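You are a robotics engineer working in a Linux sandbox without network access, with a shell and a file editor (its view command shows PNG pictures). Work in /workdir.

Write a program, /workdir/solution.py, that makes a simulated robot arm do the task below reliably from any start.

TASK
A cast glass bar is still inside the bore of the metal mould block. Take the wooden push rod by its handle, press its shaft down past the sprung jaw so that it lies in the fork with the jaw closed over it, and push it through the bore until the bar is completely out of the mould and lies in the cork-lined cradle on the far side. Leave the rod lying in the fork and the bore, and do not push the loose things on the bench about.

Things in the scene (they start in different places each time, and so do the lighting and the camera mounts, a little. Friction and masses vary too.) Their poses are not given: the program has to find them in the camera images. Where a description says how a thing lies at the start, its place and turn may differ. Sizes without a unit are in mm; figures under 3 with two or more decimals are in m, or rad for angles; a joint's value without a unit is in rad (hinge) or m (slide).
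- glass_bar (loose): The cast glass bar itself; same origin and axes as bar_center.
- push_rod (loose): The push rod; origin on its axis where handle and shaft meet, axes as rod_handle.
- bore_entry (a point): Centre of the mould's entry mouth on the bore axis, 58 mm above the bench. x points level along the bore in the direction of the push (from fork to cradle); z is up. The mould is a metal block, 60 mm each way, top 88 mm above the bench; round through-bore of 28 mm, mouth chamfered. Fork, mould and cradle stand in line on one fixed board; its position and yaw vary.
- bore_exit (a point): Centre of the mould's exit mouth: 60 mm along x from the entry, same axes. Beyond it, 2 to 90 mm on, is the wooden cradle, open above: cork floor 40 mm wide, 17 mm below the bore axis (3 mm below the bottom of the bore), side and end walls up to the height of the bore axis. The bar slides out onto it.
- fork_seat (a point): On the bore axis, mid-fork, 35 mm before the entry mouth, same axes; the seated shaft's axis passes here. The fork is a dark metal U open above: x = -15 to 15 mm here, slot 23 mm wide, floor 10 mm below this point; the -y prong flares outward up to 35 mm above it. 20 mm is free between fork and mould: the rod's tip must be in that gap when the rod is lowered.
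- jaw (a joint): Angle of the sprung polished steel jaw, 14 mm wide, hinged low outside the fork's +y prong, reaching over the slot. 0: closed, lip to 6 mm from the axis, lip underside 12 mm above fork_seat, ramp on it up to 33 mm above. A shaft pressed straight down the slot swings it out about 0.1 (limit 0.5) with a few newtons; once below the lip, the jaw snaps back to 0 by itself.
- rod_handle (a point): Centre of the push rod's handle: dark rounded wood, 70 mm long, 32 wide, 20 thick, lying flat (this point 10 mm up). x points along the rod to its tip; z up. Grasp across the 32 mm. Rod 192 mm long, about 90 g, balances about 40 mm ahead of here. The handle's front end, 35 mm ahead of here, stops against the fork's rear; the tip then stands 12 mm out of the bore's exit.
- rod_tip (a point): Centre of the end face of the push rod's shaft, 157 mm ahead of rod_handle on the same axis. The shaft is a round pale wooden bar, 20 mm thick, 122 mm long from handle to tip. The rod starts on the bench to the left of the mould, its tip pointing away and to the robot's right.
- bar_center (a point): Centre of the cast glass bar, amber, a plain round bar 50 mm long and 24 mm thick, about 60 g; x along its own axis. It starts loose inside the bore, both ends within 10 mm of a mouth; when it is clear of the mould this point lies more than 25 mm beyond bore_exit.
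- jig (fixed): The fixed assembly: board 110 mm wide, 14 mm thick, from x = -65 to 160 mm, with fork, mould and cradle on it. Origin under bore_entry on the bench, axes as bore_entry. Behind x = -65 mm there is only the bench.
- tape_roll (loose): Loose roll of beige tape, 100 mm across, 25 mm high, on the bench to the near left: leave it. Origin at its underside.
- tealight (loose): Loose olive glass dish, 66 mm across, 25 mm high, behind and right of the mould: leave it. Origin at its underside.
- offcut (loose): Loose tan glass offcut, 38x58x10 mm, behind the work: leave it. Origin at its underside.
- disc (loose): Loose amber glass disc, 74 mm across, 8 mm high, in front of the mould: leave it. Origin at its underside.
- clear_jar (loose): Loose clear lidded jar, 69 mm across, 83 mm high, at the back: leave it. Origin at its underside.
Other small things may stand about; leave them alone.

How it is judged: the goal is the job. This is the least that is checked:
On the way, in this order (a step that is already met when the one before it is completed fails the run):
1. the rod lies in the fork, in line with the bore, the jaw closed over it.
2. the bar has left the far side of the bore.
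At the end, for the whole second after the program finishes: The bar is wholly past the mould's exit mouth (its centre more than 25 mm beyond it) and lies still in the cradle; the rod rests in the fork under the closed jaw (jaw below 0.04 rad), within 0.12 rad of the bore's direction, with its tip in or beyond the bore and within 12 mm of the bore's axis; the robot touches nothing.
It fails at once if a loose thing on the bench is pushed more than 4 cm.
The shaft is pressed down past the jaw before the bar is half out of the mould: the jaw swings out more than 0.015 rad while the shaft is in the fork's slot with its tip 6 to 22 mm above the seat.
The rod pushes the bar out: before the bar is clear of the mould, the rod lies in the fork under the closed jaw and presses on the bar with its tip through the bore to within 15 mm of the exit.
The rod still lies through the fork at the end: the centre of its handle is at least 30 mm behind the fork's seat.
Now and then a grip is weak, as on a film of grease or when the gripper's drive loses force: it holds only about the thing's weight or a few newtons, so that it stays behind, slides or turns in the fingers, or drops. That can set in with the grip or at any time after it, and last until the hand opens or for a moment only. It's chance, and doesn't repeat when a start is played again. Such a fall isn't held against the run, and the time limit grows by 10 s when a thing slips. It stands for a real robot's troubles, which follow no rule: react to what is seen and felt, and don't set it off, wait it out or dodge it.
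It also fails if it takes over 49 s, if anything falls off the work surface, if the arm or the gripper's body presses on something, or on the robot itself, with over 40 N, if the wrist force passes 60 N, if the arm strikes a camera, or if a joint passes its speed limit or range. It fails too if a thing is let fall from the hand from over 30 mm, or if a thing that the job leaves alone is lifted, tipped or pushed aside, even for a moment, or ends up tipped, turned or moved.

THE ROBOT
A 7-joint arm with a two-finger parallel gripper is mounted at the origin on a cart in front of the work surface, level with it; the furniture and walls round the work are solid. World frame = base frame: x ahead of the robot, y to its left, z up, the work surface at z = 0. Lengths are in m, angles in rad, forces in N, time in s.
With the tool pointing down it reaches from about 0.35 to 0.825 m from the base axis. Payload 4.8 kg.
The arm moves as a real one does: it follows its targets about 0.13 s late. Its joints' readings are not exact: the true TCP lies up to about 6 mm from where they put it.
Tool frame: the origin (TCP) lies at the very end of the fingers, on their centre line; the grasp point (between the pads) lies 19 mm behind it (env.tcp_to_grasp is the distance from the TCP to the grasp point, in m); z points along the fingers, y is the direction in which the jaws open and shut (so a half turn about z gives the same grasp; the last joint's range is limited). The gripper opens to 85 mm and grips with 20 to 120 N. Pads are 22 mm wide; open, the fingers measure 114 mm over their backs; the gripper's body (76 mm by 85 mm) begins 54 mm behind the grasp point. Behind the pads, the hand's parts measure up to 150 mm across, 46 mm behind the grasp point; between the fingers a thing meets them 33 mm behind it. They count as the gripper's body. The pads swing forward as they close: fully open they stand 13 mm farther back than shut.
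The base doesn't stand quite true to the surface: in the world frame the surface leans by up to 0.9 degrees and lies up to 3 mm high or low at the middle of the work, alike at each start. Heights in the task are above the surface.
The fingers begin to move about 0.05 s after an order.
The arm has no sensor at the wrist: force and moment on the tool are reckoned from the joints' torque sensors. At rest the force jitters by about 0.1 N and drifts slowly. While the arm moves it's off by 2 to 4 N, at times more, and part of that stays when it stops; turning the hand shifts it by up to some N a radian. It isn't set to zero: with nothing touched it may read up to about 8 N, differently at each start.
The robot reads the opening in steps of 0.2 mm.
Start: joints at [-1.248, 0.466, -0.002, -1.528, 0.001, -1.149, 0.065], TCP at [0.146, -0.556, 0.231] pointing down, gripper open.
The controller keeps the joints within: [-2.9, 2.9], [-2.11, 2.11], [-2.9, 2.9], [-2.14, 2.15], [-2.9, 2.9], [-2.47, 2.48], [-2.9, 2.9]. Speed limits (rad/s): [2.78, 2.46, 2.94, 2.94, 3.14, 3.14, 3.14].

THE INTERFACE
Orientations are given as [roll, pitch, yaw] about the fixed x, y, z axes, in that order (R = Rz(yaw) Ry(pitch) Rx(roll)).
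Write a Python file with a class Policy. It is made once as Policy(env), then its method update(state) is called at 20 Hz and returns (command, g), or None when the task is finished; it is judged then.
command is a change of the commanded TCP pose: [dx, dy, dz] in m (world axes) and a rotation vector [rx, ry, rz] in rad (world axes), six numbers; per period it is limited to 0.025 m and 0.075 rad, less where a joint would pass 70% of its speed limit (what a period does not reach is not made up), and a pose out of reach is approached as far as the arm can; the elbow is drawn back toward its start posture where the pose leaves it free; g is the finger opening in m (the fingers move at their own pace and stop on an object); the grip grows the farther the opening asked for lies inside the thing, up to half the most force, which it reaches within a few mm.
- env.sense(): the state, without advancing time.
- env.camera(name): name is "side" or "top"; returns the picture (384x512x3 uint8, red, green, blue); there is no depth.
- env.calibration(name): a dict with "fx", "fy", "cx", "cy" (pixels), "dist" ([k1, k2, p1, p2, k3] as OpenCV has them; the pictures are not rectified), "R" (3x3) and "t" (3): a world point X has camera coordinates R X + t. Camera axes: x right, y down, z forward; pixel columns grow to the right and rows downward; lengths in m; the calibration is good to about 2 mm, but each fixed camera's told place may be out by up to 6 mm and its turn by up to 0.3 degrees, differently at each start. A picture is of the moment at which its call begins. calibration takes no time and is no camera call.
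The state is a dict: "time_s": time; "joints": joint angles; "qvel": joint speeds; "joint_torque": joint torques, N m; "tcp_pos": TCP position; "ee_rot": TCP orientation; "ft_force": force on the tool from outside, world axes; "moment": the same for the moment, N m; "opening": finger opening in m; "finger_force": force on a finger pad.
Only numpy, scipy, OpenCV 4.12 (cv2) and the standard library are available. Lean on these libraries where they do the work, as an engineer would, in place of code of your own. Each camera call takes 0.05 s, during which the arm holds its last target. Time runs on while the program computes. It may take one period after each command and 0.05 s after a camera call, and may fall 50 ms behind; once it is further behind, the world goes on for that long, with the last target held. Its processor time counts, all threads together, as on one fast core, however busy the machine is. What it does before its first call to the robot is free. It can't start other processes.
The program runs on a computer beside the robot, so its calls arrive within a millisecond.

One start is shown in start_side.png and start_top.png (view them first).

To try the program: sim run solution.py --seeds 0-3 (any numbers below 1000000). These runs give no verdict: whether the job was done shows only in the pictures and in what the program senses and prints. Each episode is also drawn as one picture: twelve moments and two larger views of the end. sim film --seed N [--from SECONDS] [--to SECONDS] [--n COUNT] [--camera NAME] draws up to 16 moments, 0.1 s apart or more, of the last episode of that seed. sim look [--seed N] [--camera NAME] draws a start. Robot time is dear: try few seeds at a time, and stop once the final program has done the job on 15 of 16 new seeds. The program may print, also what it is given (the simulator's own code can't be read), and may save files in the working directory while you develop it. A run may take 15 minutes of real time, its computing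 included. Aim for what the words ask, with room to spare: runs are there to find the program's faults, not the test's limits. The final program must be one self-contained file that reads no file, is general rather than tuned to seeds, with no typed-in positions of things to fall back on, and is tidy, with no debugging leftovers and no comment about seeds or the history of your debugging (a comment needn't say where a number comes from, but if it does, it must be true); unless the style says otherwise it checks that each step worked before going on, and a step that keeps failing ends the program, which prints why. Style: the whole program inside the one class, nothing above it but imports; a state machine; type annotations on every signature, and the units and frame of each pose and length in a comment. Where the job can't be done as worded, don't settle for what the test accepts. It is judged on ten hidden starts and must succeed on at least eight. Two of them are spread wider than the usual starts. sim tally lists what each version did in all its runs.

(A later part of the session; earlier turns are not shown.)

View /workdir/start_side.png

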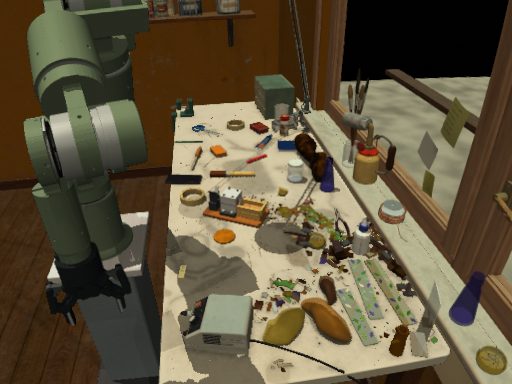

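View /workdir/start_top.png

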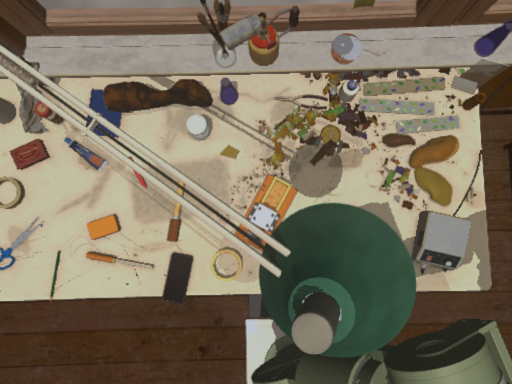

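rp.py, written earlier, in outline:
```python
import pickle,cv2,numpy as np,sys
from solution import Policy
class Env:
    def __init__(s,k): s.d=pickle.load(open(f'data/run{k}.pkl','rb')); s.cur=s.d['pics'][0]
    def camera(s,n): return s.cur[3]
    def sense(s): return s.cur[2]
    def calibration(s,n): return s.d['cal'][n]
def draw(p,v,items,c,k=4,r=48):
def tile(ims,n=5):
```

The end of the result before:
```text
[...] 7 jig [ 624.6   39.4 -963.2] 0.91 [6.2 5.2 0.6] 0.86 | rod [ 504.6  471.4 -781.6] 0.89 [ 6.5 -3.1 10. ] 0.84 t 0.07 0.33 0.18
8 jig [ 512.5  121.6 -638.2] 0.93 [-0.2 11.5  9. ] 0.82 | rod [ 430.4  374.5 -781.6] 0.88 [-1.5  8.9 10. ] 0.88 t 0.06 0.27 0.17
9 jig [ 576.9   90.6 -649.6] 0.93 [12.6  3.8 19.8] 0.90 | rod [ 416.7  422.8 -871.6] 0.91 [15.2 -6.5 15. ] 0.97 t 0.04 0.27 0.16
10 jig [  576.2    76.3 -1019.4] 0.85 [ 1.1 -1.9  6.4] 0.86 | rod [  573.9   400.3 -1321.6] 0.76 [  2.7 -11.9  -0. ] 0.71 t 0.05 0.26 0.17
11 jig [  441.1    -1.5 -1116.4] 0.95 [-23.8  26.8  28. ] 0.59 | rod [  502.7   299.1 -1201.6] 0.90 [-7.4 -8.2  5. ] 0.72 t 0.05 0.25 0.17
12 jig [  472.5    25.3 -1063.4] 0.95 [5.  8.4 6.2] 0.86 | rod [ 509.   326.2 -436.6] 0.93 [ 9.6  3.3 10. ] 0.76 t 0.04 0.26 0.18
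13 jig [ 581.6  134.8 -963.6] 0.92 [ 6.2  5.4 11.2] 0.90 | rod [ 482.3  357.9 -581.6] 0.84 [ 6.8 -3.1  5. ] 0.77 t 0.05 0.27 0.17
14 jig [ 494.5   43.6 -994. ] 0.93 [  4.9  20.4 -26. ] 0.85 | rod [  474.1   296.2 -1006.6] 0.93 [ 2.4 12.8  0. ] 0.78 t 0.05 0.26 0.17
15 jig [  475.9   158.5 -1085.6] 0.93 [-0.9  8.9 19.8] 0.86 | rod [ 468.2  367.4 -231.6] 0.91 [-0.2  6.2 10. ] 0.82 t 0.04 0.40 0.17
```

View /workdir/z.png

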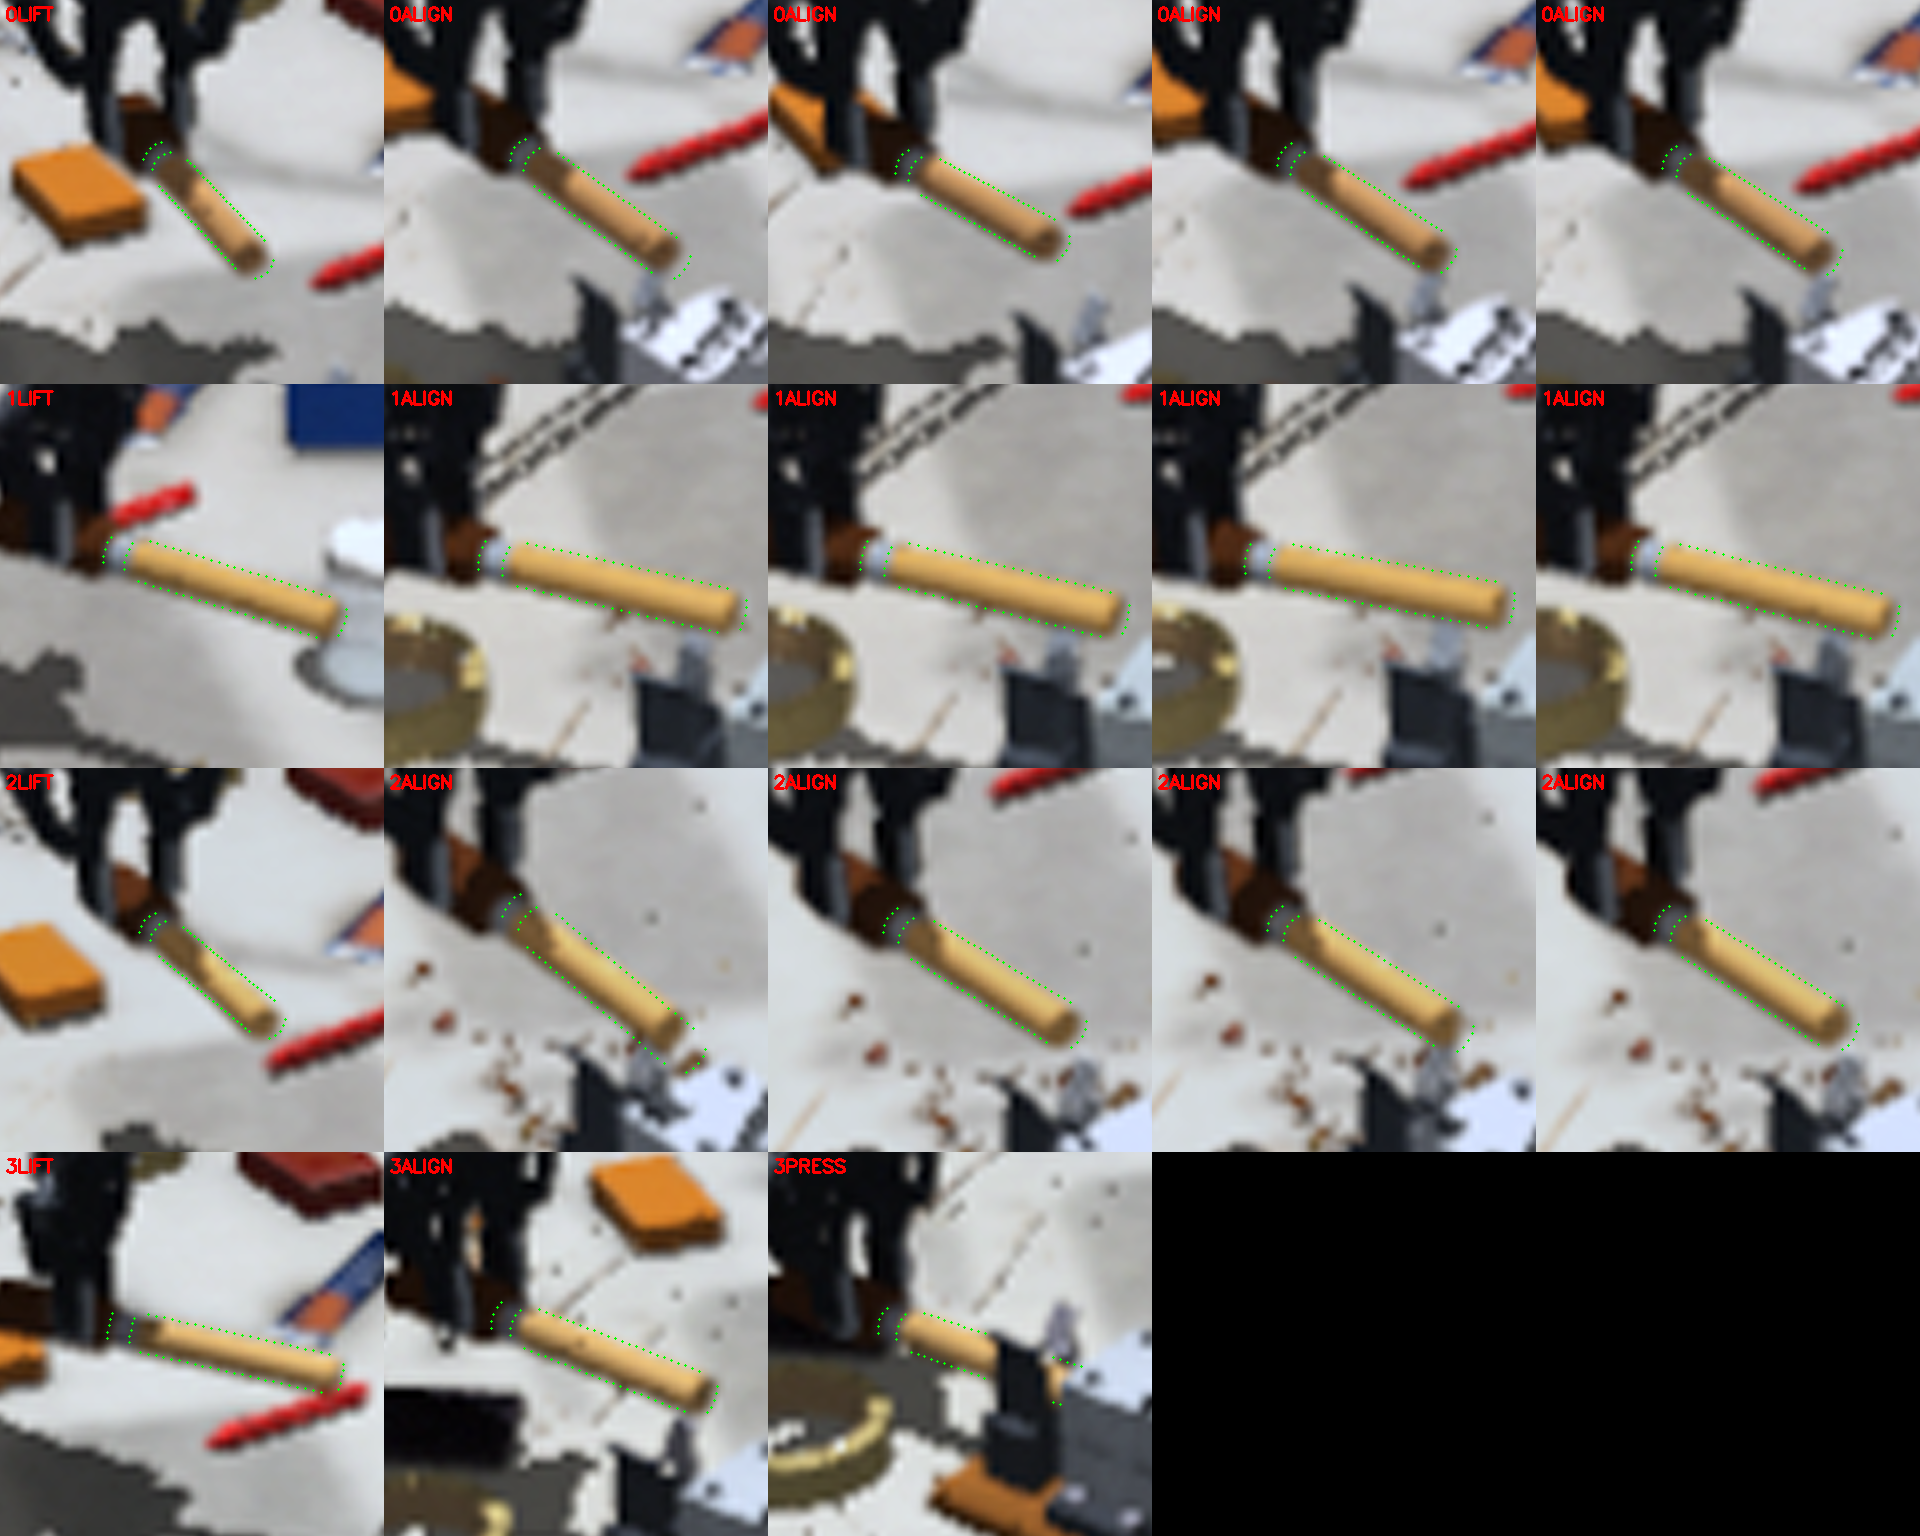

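```bash
cd /workdir; cat > d2.py <<'E'
from rp import *
e=Env(2);p=Policy(e);p._view('side');p.jig=e.d['jig']
for pic in e.d['pics'][3:5]:
    e.cur=pic;p.shift=np.array([-.0068,.002,-.0019]);p.sensed=e.sense();v=p._view('side')
    near=p._held(p._hand())-np.r_[p.shift,0,0];print(near,p.jig)
    O=p._rod_outline(v,near,True)
    for t in np.arange(-.05,.2,.025):
        q=near+[0,0,0,0,t];r,m=p._search(v,O,[q],.03,.0005);print('%.3f'%t,(r-near)*1e3,'%.3f'%m,[round(p._search(v,[o[:2]+(1,)],[r],0,1)[1],2) for o in O])
    print([len(x[0]) for x in p._visible(v,O,near,p.jig)])
E
python3 d2.py
```

```text
[ 0.482  0.159  0.121 -1.044 -0.001] [ 0.561  0.028  0.    -1.043  0.   ]
-0.050 [ -2.   -7.5   0.    0.  -50. ] 0.688 [np.float64(0.58), np.float64(0.81), np.float64(0.64), np.float64(0.72)]
-0.025 [ -1.5  -3.    0.    0.  -25. ] 0.698 [np.float64(0.6), np.float64(0.82), np.float64(0.64), np.float64(0.71)]
0.000 [-1.  1.  0.  0.  0.] 0.705 [np.float64(0.62), np.float64(0.83), np.float64(0.64), np.float64(0.7)]
0.025 [-0.5  5.   0.   0.  25. ] 0.708 [np.float64(0.63), np.float64(0.84), np.float64(0.64), np.float64(0.69)]
0.050 [ 0.  9.  0.  0. 50.] 0.706 [np.float64(0.64), np.float64(0.84), np.float64(0.63), np.float64(0.67)]
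0.075 [ 0.5 12.5  0.   0.  75. ] 0.697 [np.float64(0.64), np.float64(0.84), np.float64(0.62), np.float64(0.64)]
0.100 [  1.5  16.    0.    0.  100. ] 0.683 [np.float64(0.64), np.float64(0.82), np.float64(0.6), np.float64(0.62)]
0.125 [  7.   9.   0.   0. 125.] 0.665 [np.float64(0.61), np.float64(0.81), np.float64(0.57), np.float64(0.61)]
0.150 [  8.  12.   0.   0. 150.] 0.665 [np.float64(0.59), np.float64(0.8), np.float64(0.61), np.float64(0.63)]
0.175 [  9.   15.5   0.    0.  175. ] 0.662 [np.float64(0.58), np.float64(0.77), np.float64(0.63), np.float64(0.64)]
[48, 48, 15, 15]
[ 0.468  0.177  0.12  -1.041 -0.051] [ 0.561  0.028  0.    -1.043  0.   ]
-0.050 [ -2.  -7.   0.   0. -50.] 0.690 [np.float64(0.59), np.float64(0.82), np.float64(0.67), np.float64(0.67)]
-0.025 [ -1.5  -3.    0.    0.  -25. ] 0.702 [np.float64(0.6), np.float64(0.83), np.float64(0.67), np.float64(0.68)]
0.000 [-1.   1.5  0.   0.   0. ] 0.710 [np.float64(0.62), np.float64(0.85), np.float64(0.67), np.float64(0.68)]
0.025 [-0.5  5.5  0.   0.  25. ] 0.712 [np.float64(0.63), np.float64(0.85), np.float64(0.65), np.float64(0.67)]
0.050 [ 1.  8.  0.  0. 50.] 0.709 [np.float64(0.63), np.float64(0.85), np.float64(0.61), np.float64(0.7)]
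0.075 [ 2. 11.  0.  0. 75.] 0.702 [np.float64(0.63), np.float64(0.85), np.float64(0.58), np.float64(0.7)]
0.100 [  3.   13.5   0.    0.  100. ] 0.691 [np.float64(0.61), np.float64(0.84), np.float64(0.56), np.float64(0.7)]
0.125 [  4.  16.   0.   0. 125.] 0.676 [np.float64(0.6), np.float64(0.83), np.float64(0.56), np.float64(0.68)]
0.150 [  5.  19.   0.   0. 150.] 0.660 [np.float64(0.58), np.float64(0.8), np.float64(0.55), np.float64(0.66)]
0.175 [  5.5  21.5   0.    0.  175. ] 0.645 [np.float64(0.56), np.float64(0.78), np.float64(0.56), np.float64(0.65)]
[48, 48, 15, 15]
```

```bash
cd /workdir; cat > lg.py <<'E'
import pickle,sys,numpy as np,cv2
np.set_printoptions(precision=2,suppress=True,linewidth=200)
d=pickle.load(open(f'data/run{sys.argv[1]}.pkl','rb'))
for n,st,tg,h,ld,tip in d['log'][::int(sys.argv[3])]:
    if n in sys.argv[2].split(','): print('%.2f'%st['time_s'],n,np.round(tip*1e3,1),np.round(ld[0],1),ld[1],'%.1f %.0f'%(st['opening']*1e3,st['finger_force']))
E
python3 lg.py 3 LIFT,PRESS,PUSH 2
cat > end.py <<'E'
from rp import *
ims=[]
for k in sys.argv[1:]:
    e=Env(k);p=Policy(e)
    for n in('side','top'):
        L=[x for x in e.d['pics'] if x[0]==n]
        e.cur=L[0];p._view(n);e.cur=L[-1];ims.append(draw(p,p._view(n),[],p._place(e.d['jig'],[.02,0,.05]),k=3,r=80));cv2.putText(ims[-1],k,(5,20),0,.7,(0,0,255),2)
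tile(ims,4)
E
python3 end.py 3
```

View /workdir/z.png

```text
9.36 LIFT [  3.5 247.5  10. ] [-2.  -0.5  2. ] [-0.06 -0.14  0.01] 31.5 25
9.46 LIFT [  3.5 247.2   9.6] [-1.1  0.6 -0.4] [-0.   -0.08  0.02] 31.5 24
9.56 LIFT [  3.3 245.    9.5] [ 1.3  1.1 -0.9] [-0.07  0.1   0.04] 31.5 24
9.66 LIFT [  2.9 241.8  13.3] [ 0.1  1.3 -2. ] [-0.11  0.01  0.07] 31.5 24
9.76 LIFT [  2.9 241.3  28.5] [-0.2 -0.3 -1.3] [ 0.01 -0.01 -0.01] 30.2 65
9.86 LIFT [  3.2 243.5  53.6] [ 0.2 -0.1 -2.3] [0.01 0.08 0.  ] 30.2 65
9.96 LIFT [  3.6 246.1  80.9] [-1.2 -0.8 -1.7] [ 0.05 -0.02 -0.02] 30.2 65
10.06 LIFT [  3.9 248.2 103.5] [-0.2  0.4 -2.3] [-0.07  0.09  0.02] 30.2 65
10.16 LIFT [  4.  249.1 117.2] [1.9 0.8 0.9] [-0.08  0.15  0.01] 30.2 65
10.26 LIFT [  3.9 248.3 120.8] [ 1.6 -1.  -2.3] [ 0.07  0.25 -0.06] 30.2 65
10.36 LIFT [  3.7 247.2 120.5] [ 0.4 -0.7 -2.1] [ 0.03  0.11 -0.02] 30.2 65
12.48 PRESS [ -9.6  -0.9 117.7] [-0.5  1.1 -2.1] [-0.1   0.1   0.05] 30.2 65
12.58 PRESS [ -9.5  -1.1 117.3] [-0.7  2.6 -2.1] [-0.23  0.08  0.12] 30.2 65
12.68 PRESS [ -9.5   0.1 117. ] [-0.  -0.2 -1.1] [ 0.01  0.1  -0.02] 30.2 65
12.78 PRESS [ -9.3   1.4 116. ] [-1.9 -0.3  0.6] [ 0.01 -0.14 -0.03] 30.2 65
12.88 PRESS [ -9.3   1.3 112.5] [-1.7  0.8 -1. ] [-0.08 -0.05  0.02] 30.2 65
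12.98 PRESS [ -9.3   0.2 107.2] [ 0.5  1.1 -2. ] [-0.1   0.19  0.05] 30.2 65
13.08 PRESS [ -9.5  -0.5 101.6] [-1.   0.6 -1.1] [-0.06  0.01  0.02] 30.2 65
13.18 PRESS [-9.7 -0.8 96.7] [ 0.1  0.3 -0.6] [-0.04  0.08  0.01] 30.2 65
13.28 PRESS [-9.5 -0.8 93. ] [ 0.5  0.2 -1. ] [-0.02  0.15  0.03] 30.2 65
13.38 PRESS [-9.4 -0.6 90.1] [ 2.1  2.1 -1.4] [-0.18  0.31  0.12] 30.2 65
13.48 PRESS [-9.5 -0.3 87.5] [0.3 1.2 0. ] [-0.12  0.09  0.06] 30.2 65
13.58 PRESS [-9.6 -0.2 84.9] [ 0.7  0.9 -2.1] [-0.13  0.16  0.01] 30.2 65
13.68 PRESS [-9.6 -0.3 82.4] [0.2 0.5 1.5] [-0.14 -0.06 -0.02] 30.2 65
13.78 PRESS [-9.6 -0.3 79.9] [-0.6 -1.3  1.8] [ 0.03 -0.11 -0.11] 30.2 65
13.88 PRESS [-9.6 -0.4 77.7] [0.2 0.6 0.3] [-0.15  0.04 -0.02] 30.2 65
13.98 PRESS [-9.6 -0.4 75.7] [-0.   0.3 -0. ] [-0.11  0.02 -0.04] 30.2 65
14.08 PRESS [-9.6 -0.3 73.8] [-1.6  0.8 -0.6] [-0.16 -0.09 -0.02] 30.2 65
14.18 PRESS [-9.6 -0.3 72.1] [-0.7  0.8  0.5] [-0.16 -0.04 -0.01] 30.2 65
14.28 PRESS [-9.7 -0.3 70.5] [ 0.7 -0.3 -1.6] [-0.05  0.19 -0.05] 30.2 65
14.38 PRESS [-9.7 -0.3 68.9] [ 1.6 -0.3 -0.7] [-0.06  0.24 -0.05] 30.2 65
14.48 PRESS [-9.7 -0.3 67.5] [-0.7  0.2 -1.1] [-0.08  0.05 -0.04] 30.2 65
14.58 PRESS [-9.6 -0.3 66.1] [-1.9 -1.2 -0.5] [ 0.03 -0.07 -0.1 ] 30.2 65
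14.68 PRESS [-9.6 -0.3 64.8] [-1.9 -0.4 -1.7] [-0.06 -0.03 -0.09] 30.2 65
14.78 PRESS [-9.6 -0.5 63.6] [-0.8 -2.2 -1.2] [ 0.    0.03 -0.22] 30.2 65
14.88 PRESS [-9.6 -0.5 62.4] [-0.5 -1.6  0.5] [-0.12 -0.08 -0.22] 30.2 65
14.98 PRESS [-9.6 -0.6 61.2] [-0.7 -2.7  0.1] [-0.05 -0.05 -0.29] 30.2 65
15.08 PRESS [-9.6 -0.6 60. ] [ 0.3 -4.  -1.1] [ 0.1   0.11 -0.32] 30.2 65
15.18 PRESS [-9.6 -0.7 58.8] [ 0.5 -0.6  2.1] [-0.13 -0.07 -0.12] 30.2 65
15.28 PRESS [-9.6 -0.8 56.7] [-0.8  0.1  4.7] [-0.13 -0.4  -0.04] 30.2 65
15.38 PRESS [-9.6 -0.9 56.3] [-0.1  0.8  5.4] [-0.09 -0.46  0.04] 30.2 66
15.48 PRESS [-9.6 -0.9 56.3] [0.1 0.7 5. ] [-0.06 -0.44  0.05] 30.2 66
15.58 PRESS [-9.6 -1.5 56.4] [0.3 1.6 4. ] [-0.04 -0.46  0.13] 30.2 66
15.73 PUSH [-12.    2.7  57.4] [2.9 2.6 2.7] [-0.26 -0.06  0.13] 30.2 65
15.83 PUSH [-12.1   3.2  58.1] [2.7 1.2 2.1] [-0.15  0.11  0.07] 30.2 65
15.93 PUSH [-11.9   3.7  58.5] [1.5 0.9 1.6] [-0.11  0.09  0.05] 30.2 65
16.03 PUSH [-10.1   3.2  58.7] [ 0.2 -0.  -2.4] [0.02 0.16 0.  ] 30.2 65
16.13 PUSH [-7.6  2.5 58.9] [ 0.1 -1.  -1.3] [ 0.09  0.12 -0.05] 30.2 65
16.23 PUSH [-5.6  2.1 58.9] [-0.3  0.6  0.9] [-0.07 -0.    0.03] 30.2 65
16.33 PUSH [-3.9  1.7 58.9] [-0.   1.7 -0.8] [-0.17  0.08  0.09] 30.2 65
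16.43 PUSH [-2.5  1.3 58.8] [-0.3  0.1 -0.2] [-0.01  0.03  0.01] 30.2 65
16.53 PUSH [-1.   1.4 58.9] [-1.2  0.1 -1.8] [-0.    0.02  0.  ] 30.2 65
16.63 PUSH [ 0.5  2.7 59.4] [-1.8 -0.1 -0.9] [ 0.   -0.08 -0.02] 30.2 65
16.73 PUSH [ 2.   3.2 59.6] [-0.7 -0.8 -1.6] [ 0.06  0.07 -0.04] 30.2 65
16.83 PUSH [ 3.6  3.1 59.6] [-1.2 -0.  -2.2] [ 0.01  0.06 -0.  ] 30.2 65
16.93 PUSH [ 5.3  2.7 59.2] [-2.4  0.5 -0.5] [-0.07 -0.12  0.  ] 30.2 65
17.03 PUSH [ 7.5  2.8 58.5] [-0.9  1.5  0. ] [-0.15 -0.01  0.06] 30.2 65
17.13 PUSH [10.9  2.7 57.9] [-1.1  2.7  2.3] [-0.25 -0.18  0.13] 30.2 65
17.23 PUSH [15.2  2.6 57.6] [-0.5  2.7  2.1] [-0.24 -0.12  0.13] 30.2 65
17.33 PUSH [20.1  2.4 57.8] [-1.3  0.7  2.4] [-0.07 -0.19  0.03] 30.2 65
17.43 PUSH [24.7  2.4 57.9] [-1.8  0.8  0.8] [-0.07 -0.15  0.04] 30.2 65
17.53 PUSH [28.4  2.8 57.6] [-1.4  0.7  0.3] [-0.05 -0.08  0.02] 30.2 65
17.63 PUSH [32.3  3.1 57.4] [-0.7  0.6  3.9] [-0.07 -0.16  0.03] 30.2 65
17.73 PUSH [36.6  3.2 57.3] [-1.   1.6  4.5] [-0.15 -0.23  0.07] 30.2 66
17.83 PUSH [41.   3.3 57.2] [-1.5  2.4  5.5] [-0.22 -0.27  0.11] 30.2 66
17.93 PUSH [45.4  3.4 57.1] [-2.   1.6  6.8] [-0.15 -0.33  0.07] 30.2 66
18.03 PUSH [50.1  3.7 57.3] [-1.5 -2.5  5.2] [ 0.09 -0.15 -0.12] 30.2 66
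18.13 PUSH [54.5  3.7 57.3] [-0.6 -1.   8.6] [-0.11 -0.15 -0.03] 30.2 66
18.23 PUSH [58.1  3.6 57.2] [-0.9 -1.9  9.7] [-0.16 -0.16 -0.07] 30.2 66
18.33 PUSH [60.9  3.6 57.2] [-1.4 -1.7 10.2] [-0.29 -0.13 -0.06] 30.2 66
18.43 PUSH [62.8  3.6 57.2] [-1.  -4.7  8.5] [-0.15  0.   -0.18] 30.2 66
18.53 PUSH [64.2  3.7 57.4] [-1.  -4.6  6. ] [-0.22  0.08 -0.17] 30.2 66
18.63 PUSH [65.1  3.7 57.5] [-2.  -1.9  4.9] [-0.31 -0.03 -0.07] 30.2 66
18.73 PUSH [65.9  3.7 57.5] [-2.6 -1.   4.2] [-0.22 -0.13 -0.04] 30.2 66
18.83 PUSH [66.5  3.8 57.6] [-1.9 -0.5  2.6] [-0.33 -0.   -0.01] 30.2 66
18.93 PUSH [67.5  4.  57.8] [-1.3 -2.2 -0.2] [-0.25  0.08 -0.08] 30.2 65
19.03 PUSH [68.1  4.  58. ] [-0.3 -0.5 -0.9] [-0.06  0.12 -0.01] 30.2 65
19.13 PUSH [68.7  4.  58.2] [-1.3 -0.2 -0.9] [-0.08  0.02 -0.01] 30.2 65
19.23 PUSH [69.4  3.9 58.2] [-0.9 -0.4 -0.3] [ 0.03  0.01 -0.01] 30.2 65
19.33 PUSH [70.1  3.6 57.9] [-0.3  0.4  1.1] [-0.06 -0.01  0.02] 30.2 65
19.43 PUSH [70.4  3.6 57.5] [-12.1  -0.1  11. ] [0.02 0.23 0.12] 30.2 66
19.53 PUSH [70.3  3.6 57.6] [-6.1  0.6  6.4] [0.07 0.11 0.12] 30.2 66
19.63 PUSH [70.3  3.6 57.6] [-5.4  1.3  5.5] [0.07 0.13 0.13] 30.2 66
```

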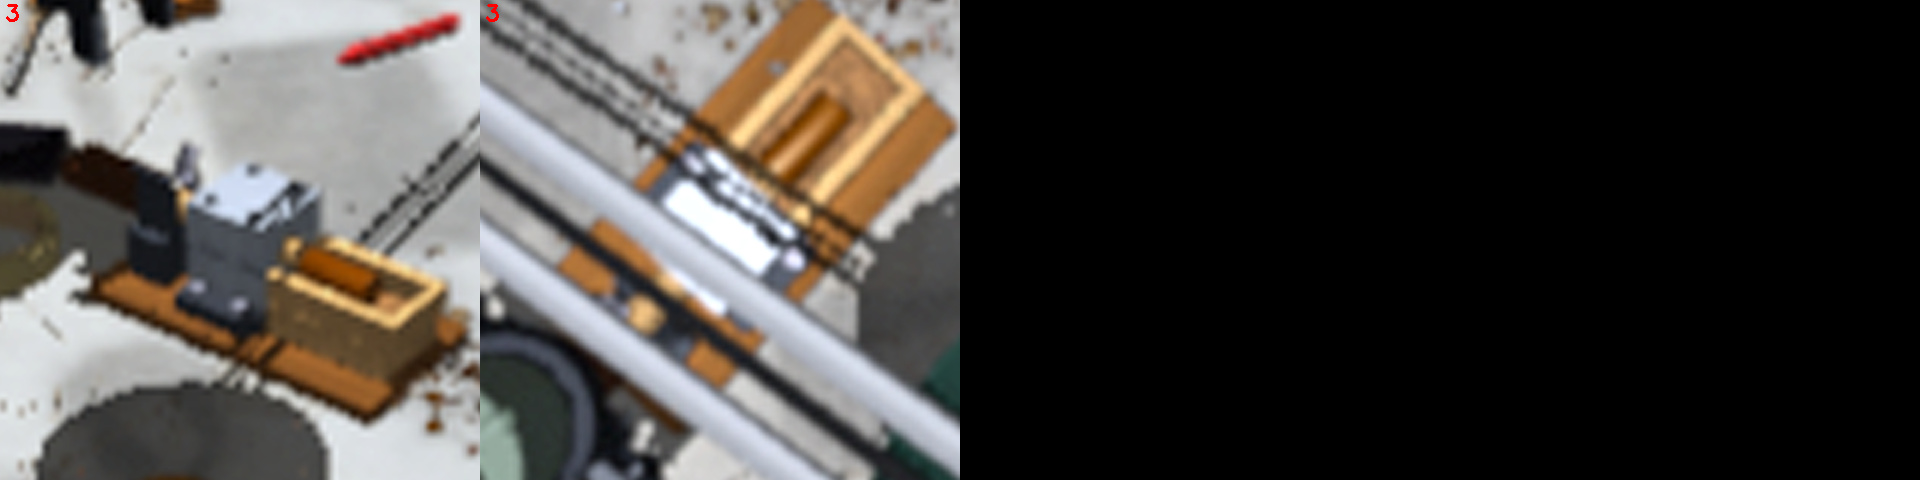

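```bash
cd /workdir; cat > an2.py <<'E'
import pickle,numpy as np
np.set_printoptions(precision=3,suppress=True,linewidth=200)
for k in range(4):
  L=pickle.load(open(f'data/run{k}.pkl','rb'))['log']
  n=np.array([l[0] for l in L]);t=np.array([l[1]['time_s'] for l in L]);F=np.array([l[1]['ft_force'] for l in L]);M=np.array([l[1]['moment'] for l in L])
  def fit(m):
    A=np.c_[F[m],np.ones(m.sum())];return np.linalg.lstsq(A,M[m],rcond=None)[0]
  ms=dict(swing=(t>1)&(t<4),low=(t>4.5)&(t<7.3),lift=n=='LIFT',al=n=='ALIGN')
  for a,m in ms.items():
    c=fit(m);print(k,a,c[:3].ravel(),(M[m]-F[m]@c[:3]).std(0),(M-F@c[:3])[ms['al']].std(0))
E
python3 an2.py
```

```text
0 swing [ 0.002 -0.147 -0.     0.164  0.002  0.047  0.007 -0.056  0.003] [0.033 0.041 0.014] [0.034 0.034 0.02 ]
0 low [-0.    -0.167 -0.001  0.169  0.004  0.048 -0.001 -0.034 -0.001] [0.016 0.032 0.007] [0.033 0.035 0.019]
0 lift [ 0.007 -0.165  0.001  0.162  0.014  0.047 -0.01  -0.028  0.   ] [0.022 0.036 0.007] [0.034 0.042 0.019]
0 al [-0.    -0.164 -0.006  0.163 -0.006  0.044 -0.003 -0.051 -0.005] [0.033 0.029 0.017] [0.033 0.029 0.017]
1 swing [ 0.    -0.026  0.041  0.03   0.013  0.012 -0.075 -0.026 -0.008] [0.021 0.023 0.04 ] [0.023 0.038 0.053]
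1 low [-0.002 -0.027  0.069  0.028  0.003  0.046 -0.065 -0.044 -0.002] [0.014 0.009 0.008] [0.021 0.028 0.031]
1 lift [-0.015 -0.074  0.054  0.03  -0.041  0.031 -0.005  0.021  0.01 ] [0.063 0.071 0.032] [0.066 0.102 0.034]
1 al [ 0.004 -0.028  0.06   0.032  0.004  0.046 -0.063 -0.048  0.003] [0.019 0.028 0.029] [0.019 0.028 0.029]
2 swing [ 0.015  0.027  0.022 -0.027  0.001 -0.068 -0.017  0.08   0.002] [0.031 0.025 0.023] [0.052 0.034 0.028]
2 low [ 0.001  0.038  0.021 -0.038 -0.002 -0.07  -0.015  0.054  0.002] [0.012 0.031 0.008] [0.048 0.028 0.029]
2 lift [ 0.006  0.024  0.021 -0.039  0.021 -0.073 -0.018  0.052  0.003] [0.02  0.056 0.014] [0.049 0.041 0.029]
2 al [-0.005  0.042  0.025 -0.034 -0.004 -0.067 -0.031  0.062 -0.003] [0.045 0.026 0.028] [0.045 0.026 0.028]
3 swing [-0.    -0.065  0.031  0.063 -0.002  0.015 -0.034 -0.018  0.001] [0.015 0.013 0.023] [0.023 0.03  0.02 ]
3 low [ 0.001 -0.066  0.024  0.064  0.001  0.035 -0.023 -0.029 -0.002] [0.009 0.012 0.007] [0.022 0.029 0.019]
3 lift [-0.003 -0.091  0.02   0.074 -0.007  0.028 -0.01  -0.015 -0.003] [0.026 0.033 0.012] [0.029 0.036 0.016]
3 al [ 0.001 -0.064  0.02   0.061 -0.007  0.025 -0.028 -0.03  -0.003] [0.022 0.028 0.016] [0.022 0.028 0.016]
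```

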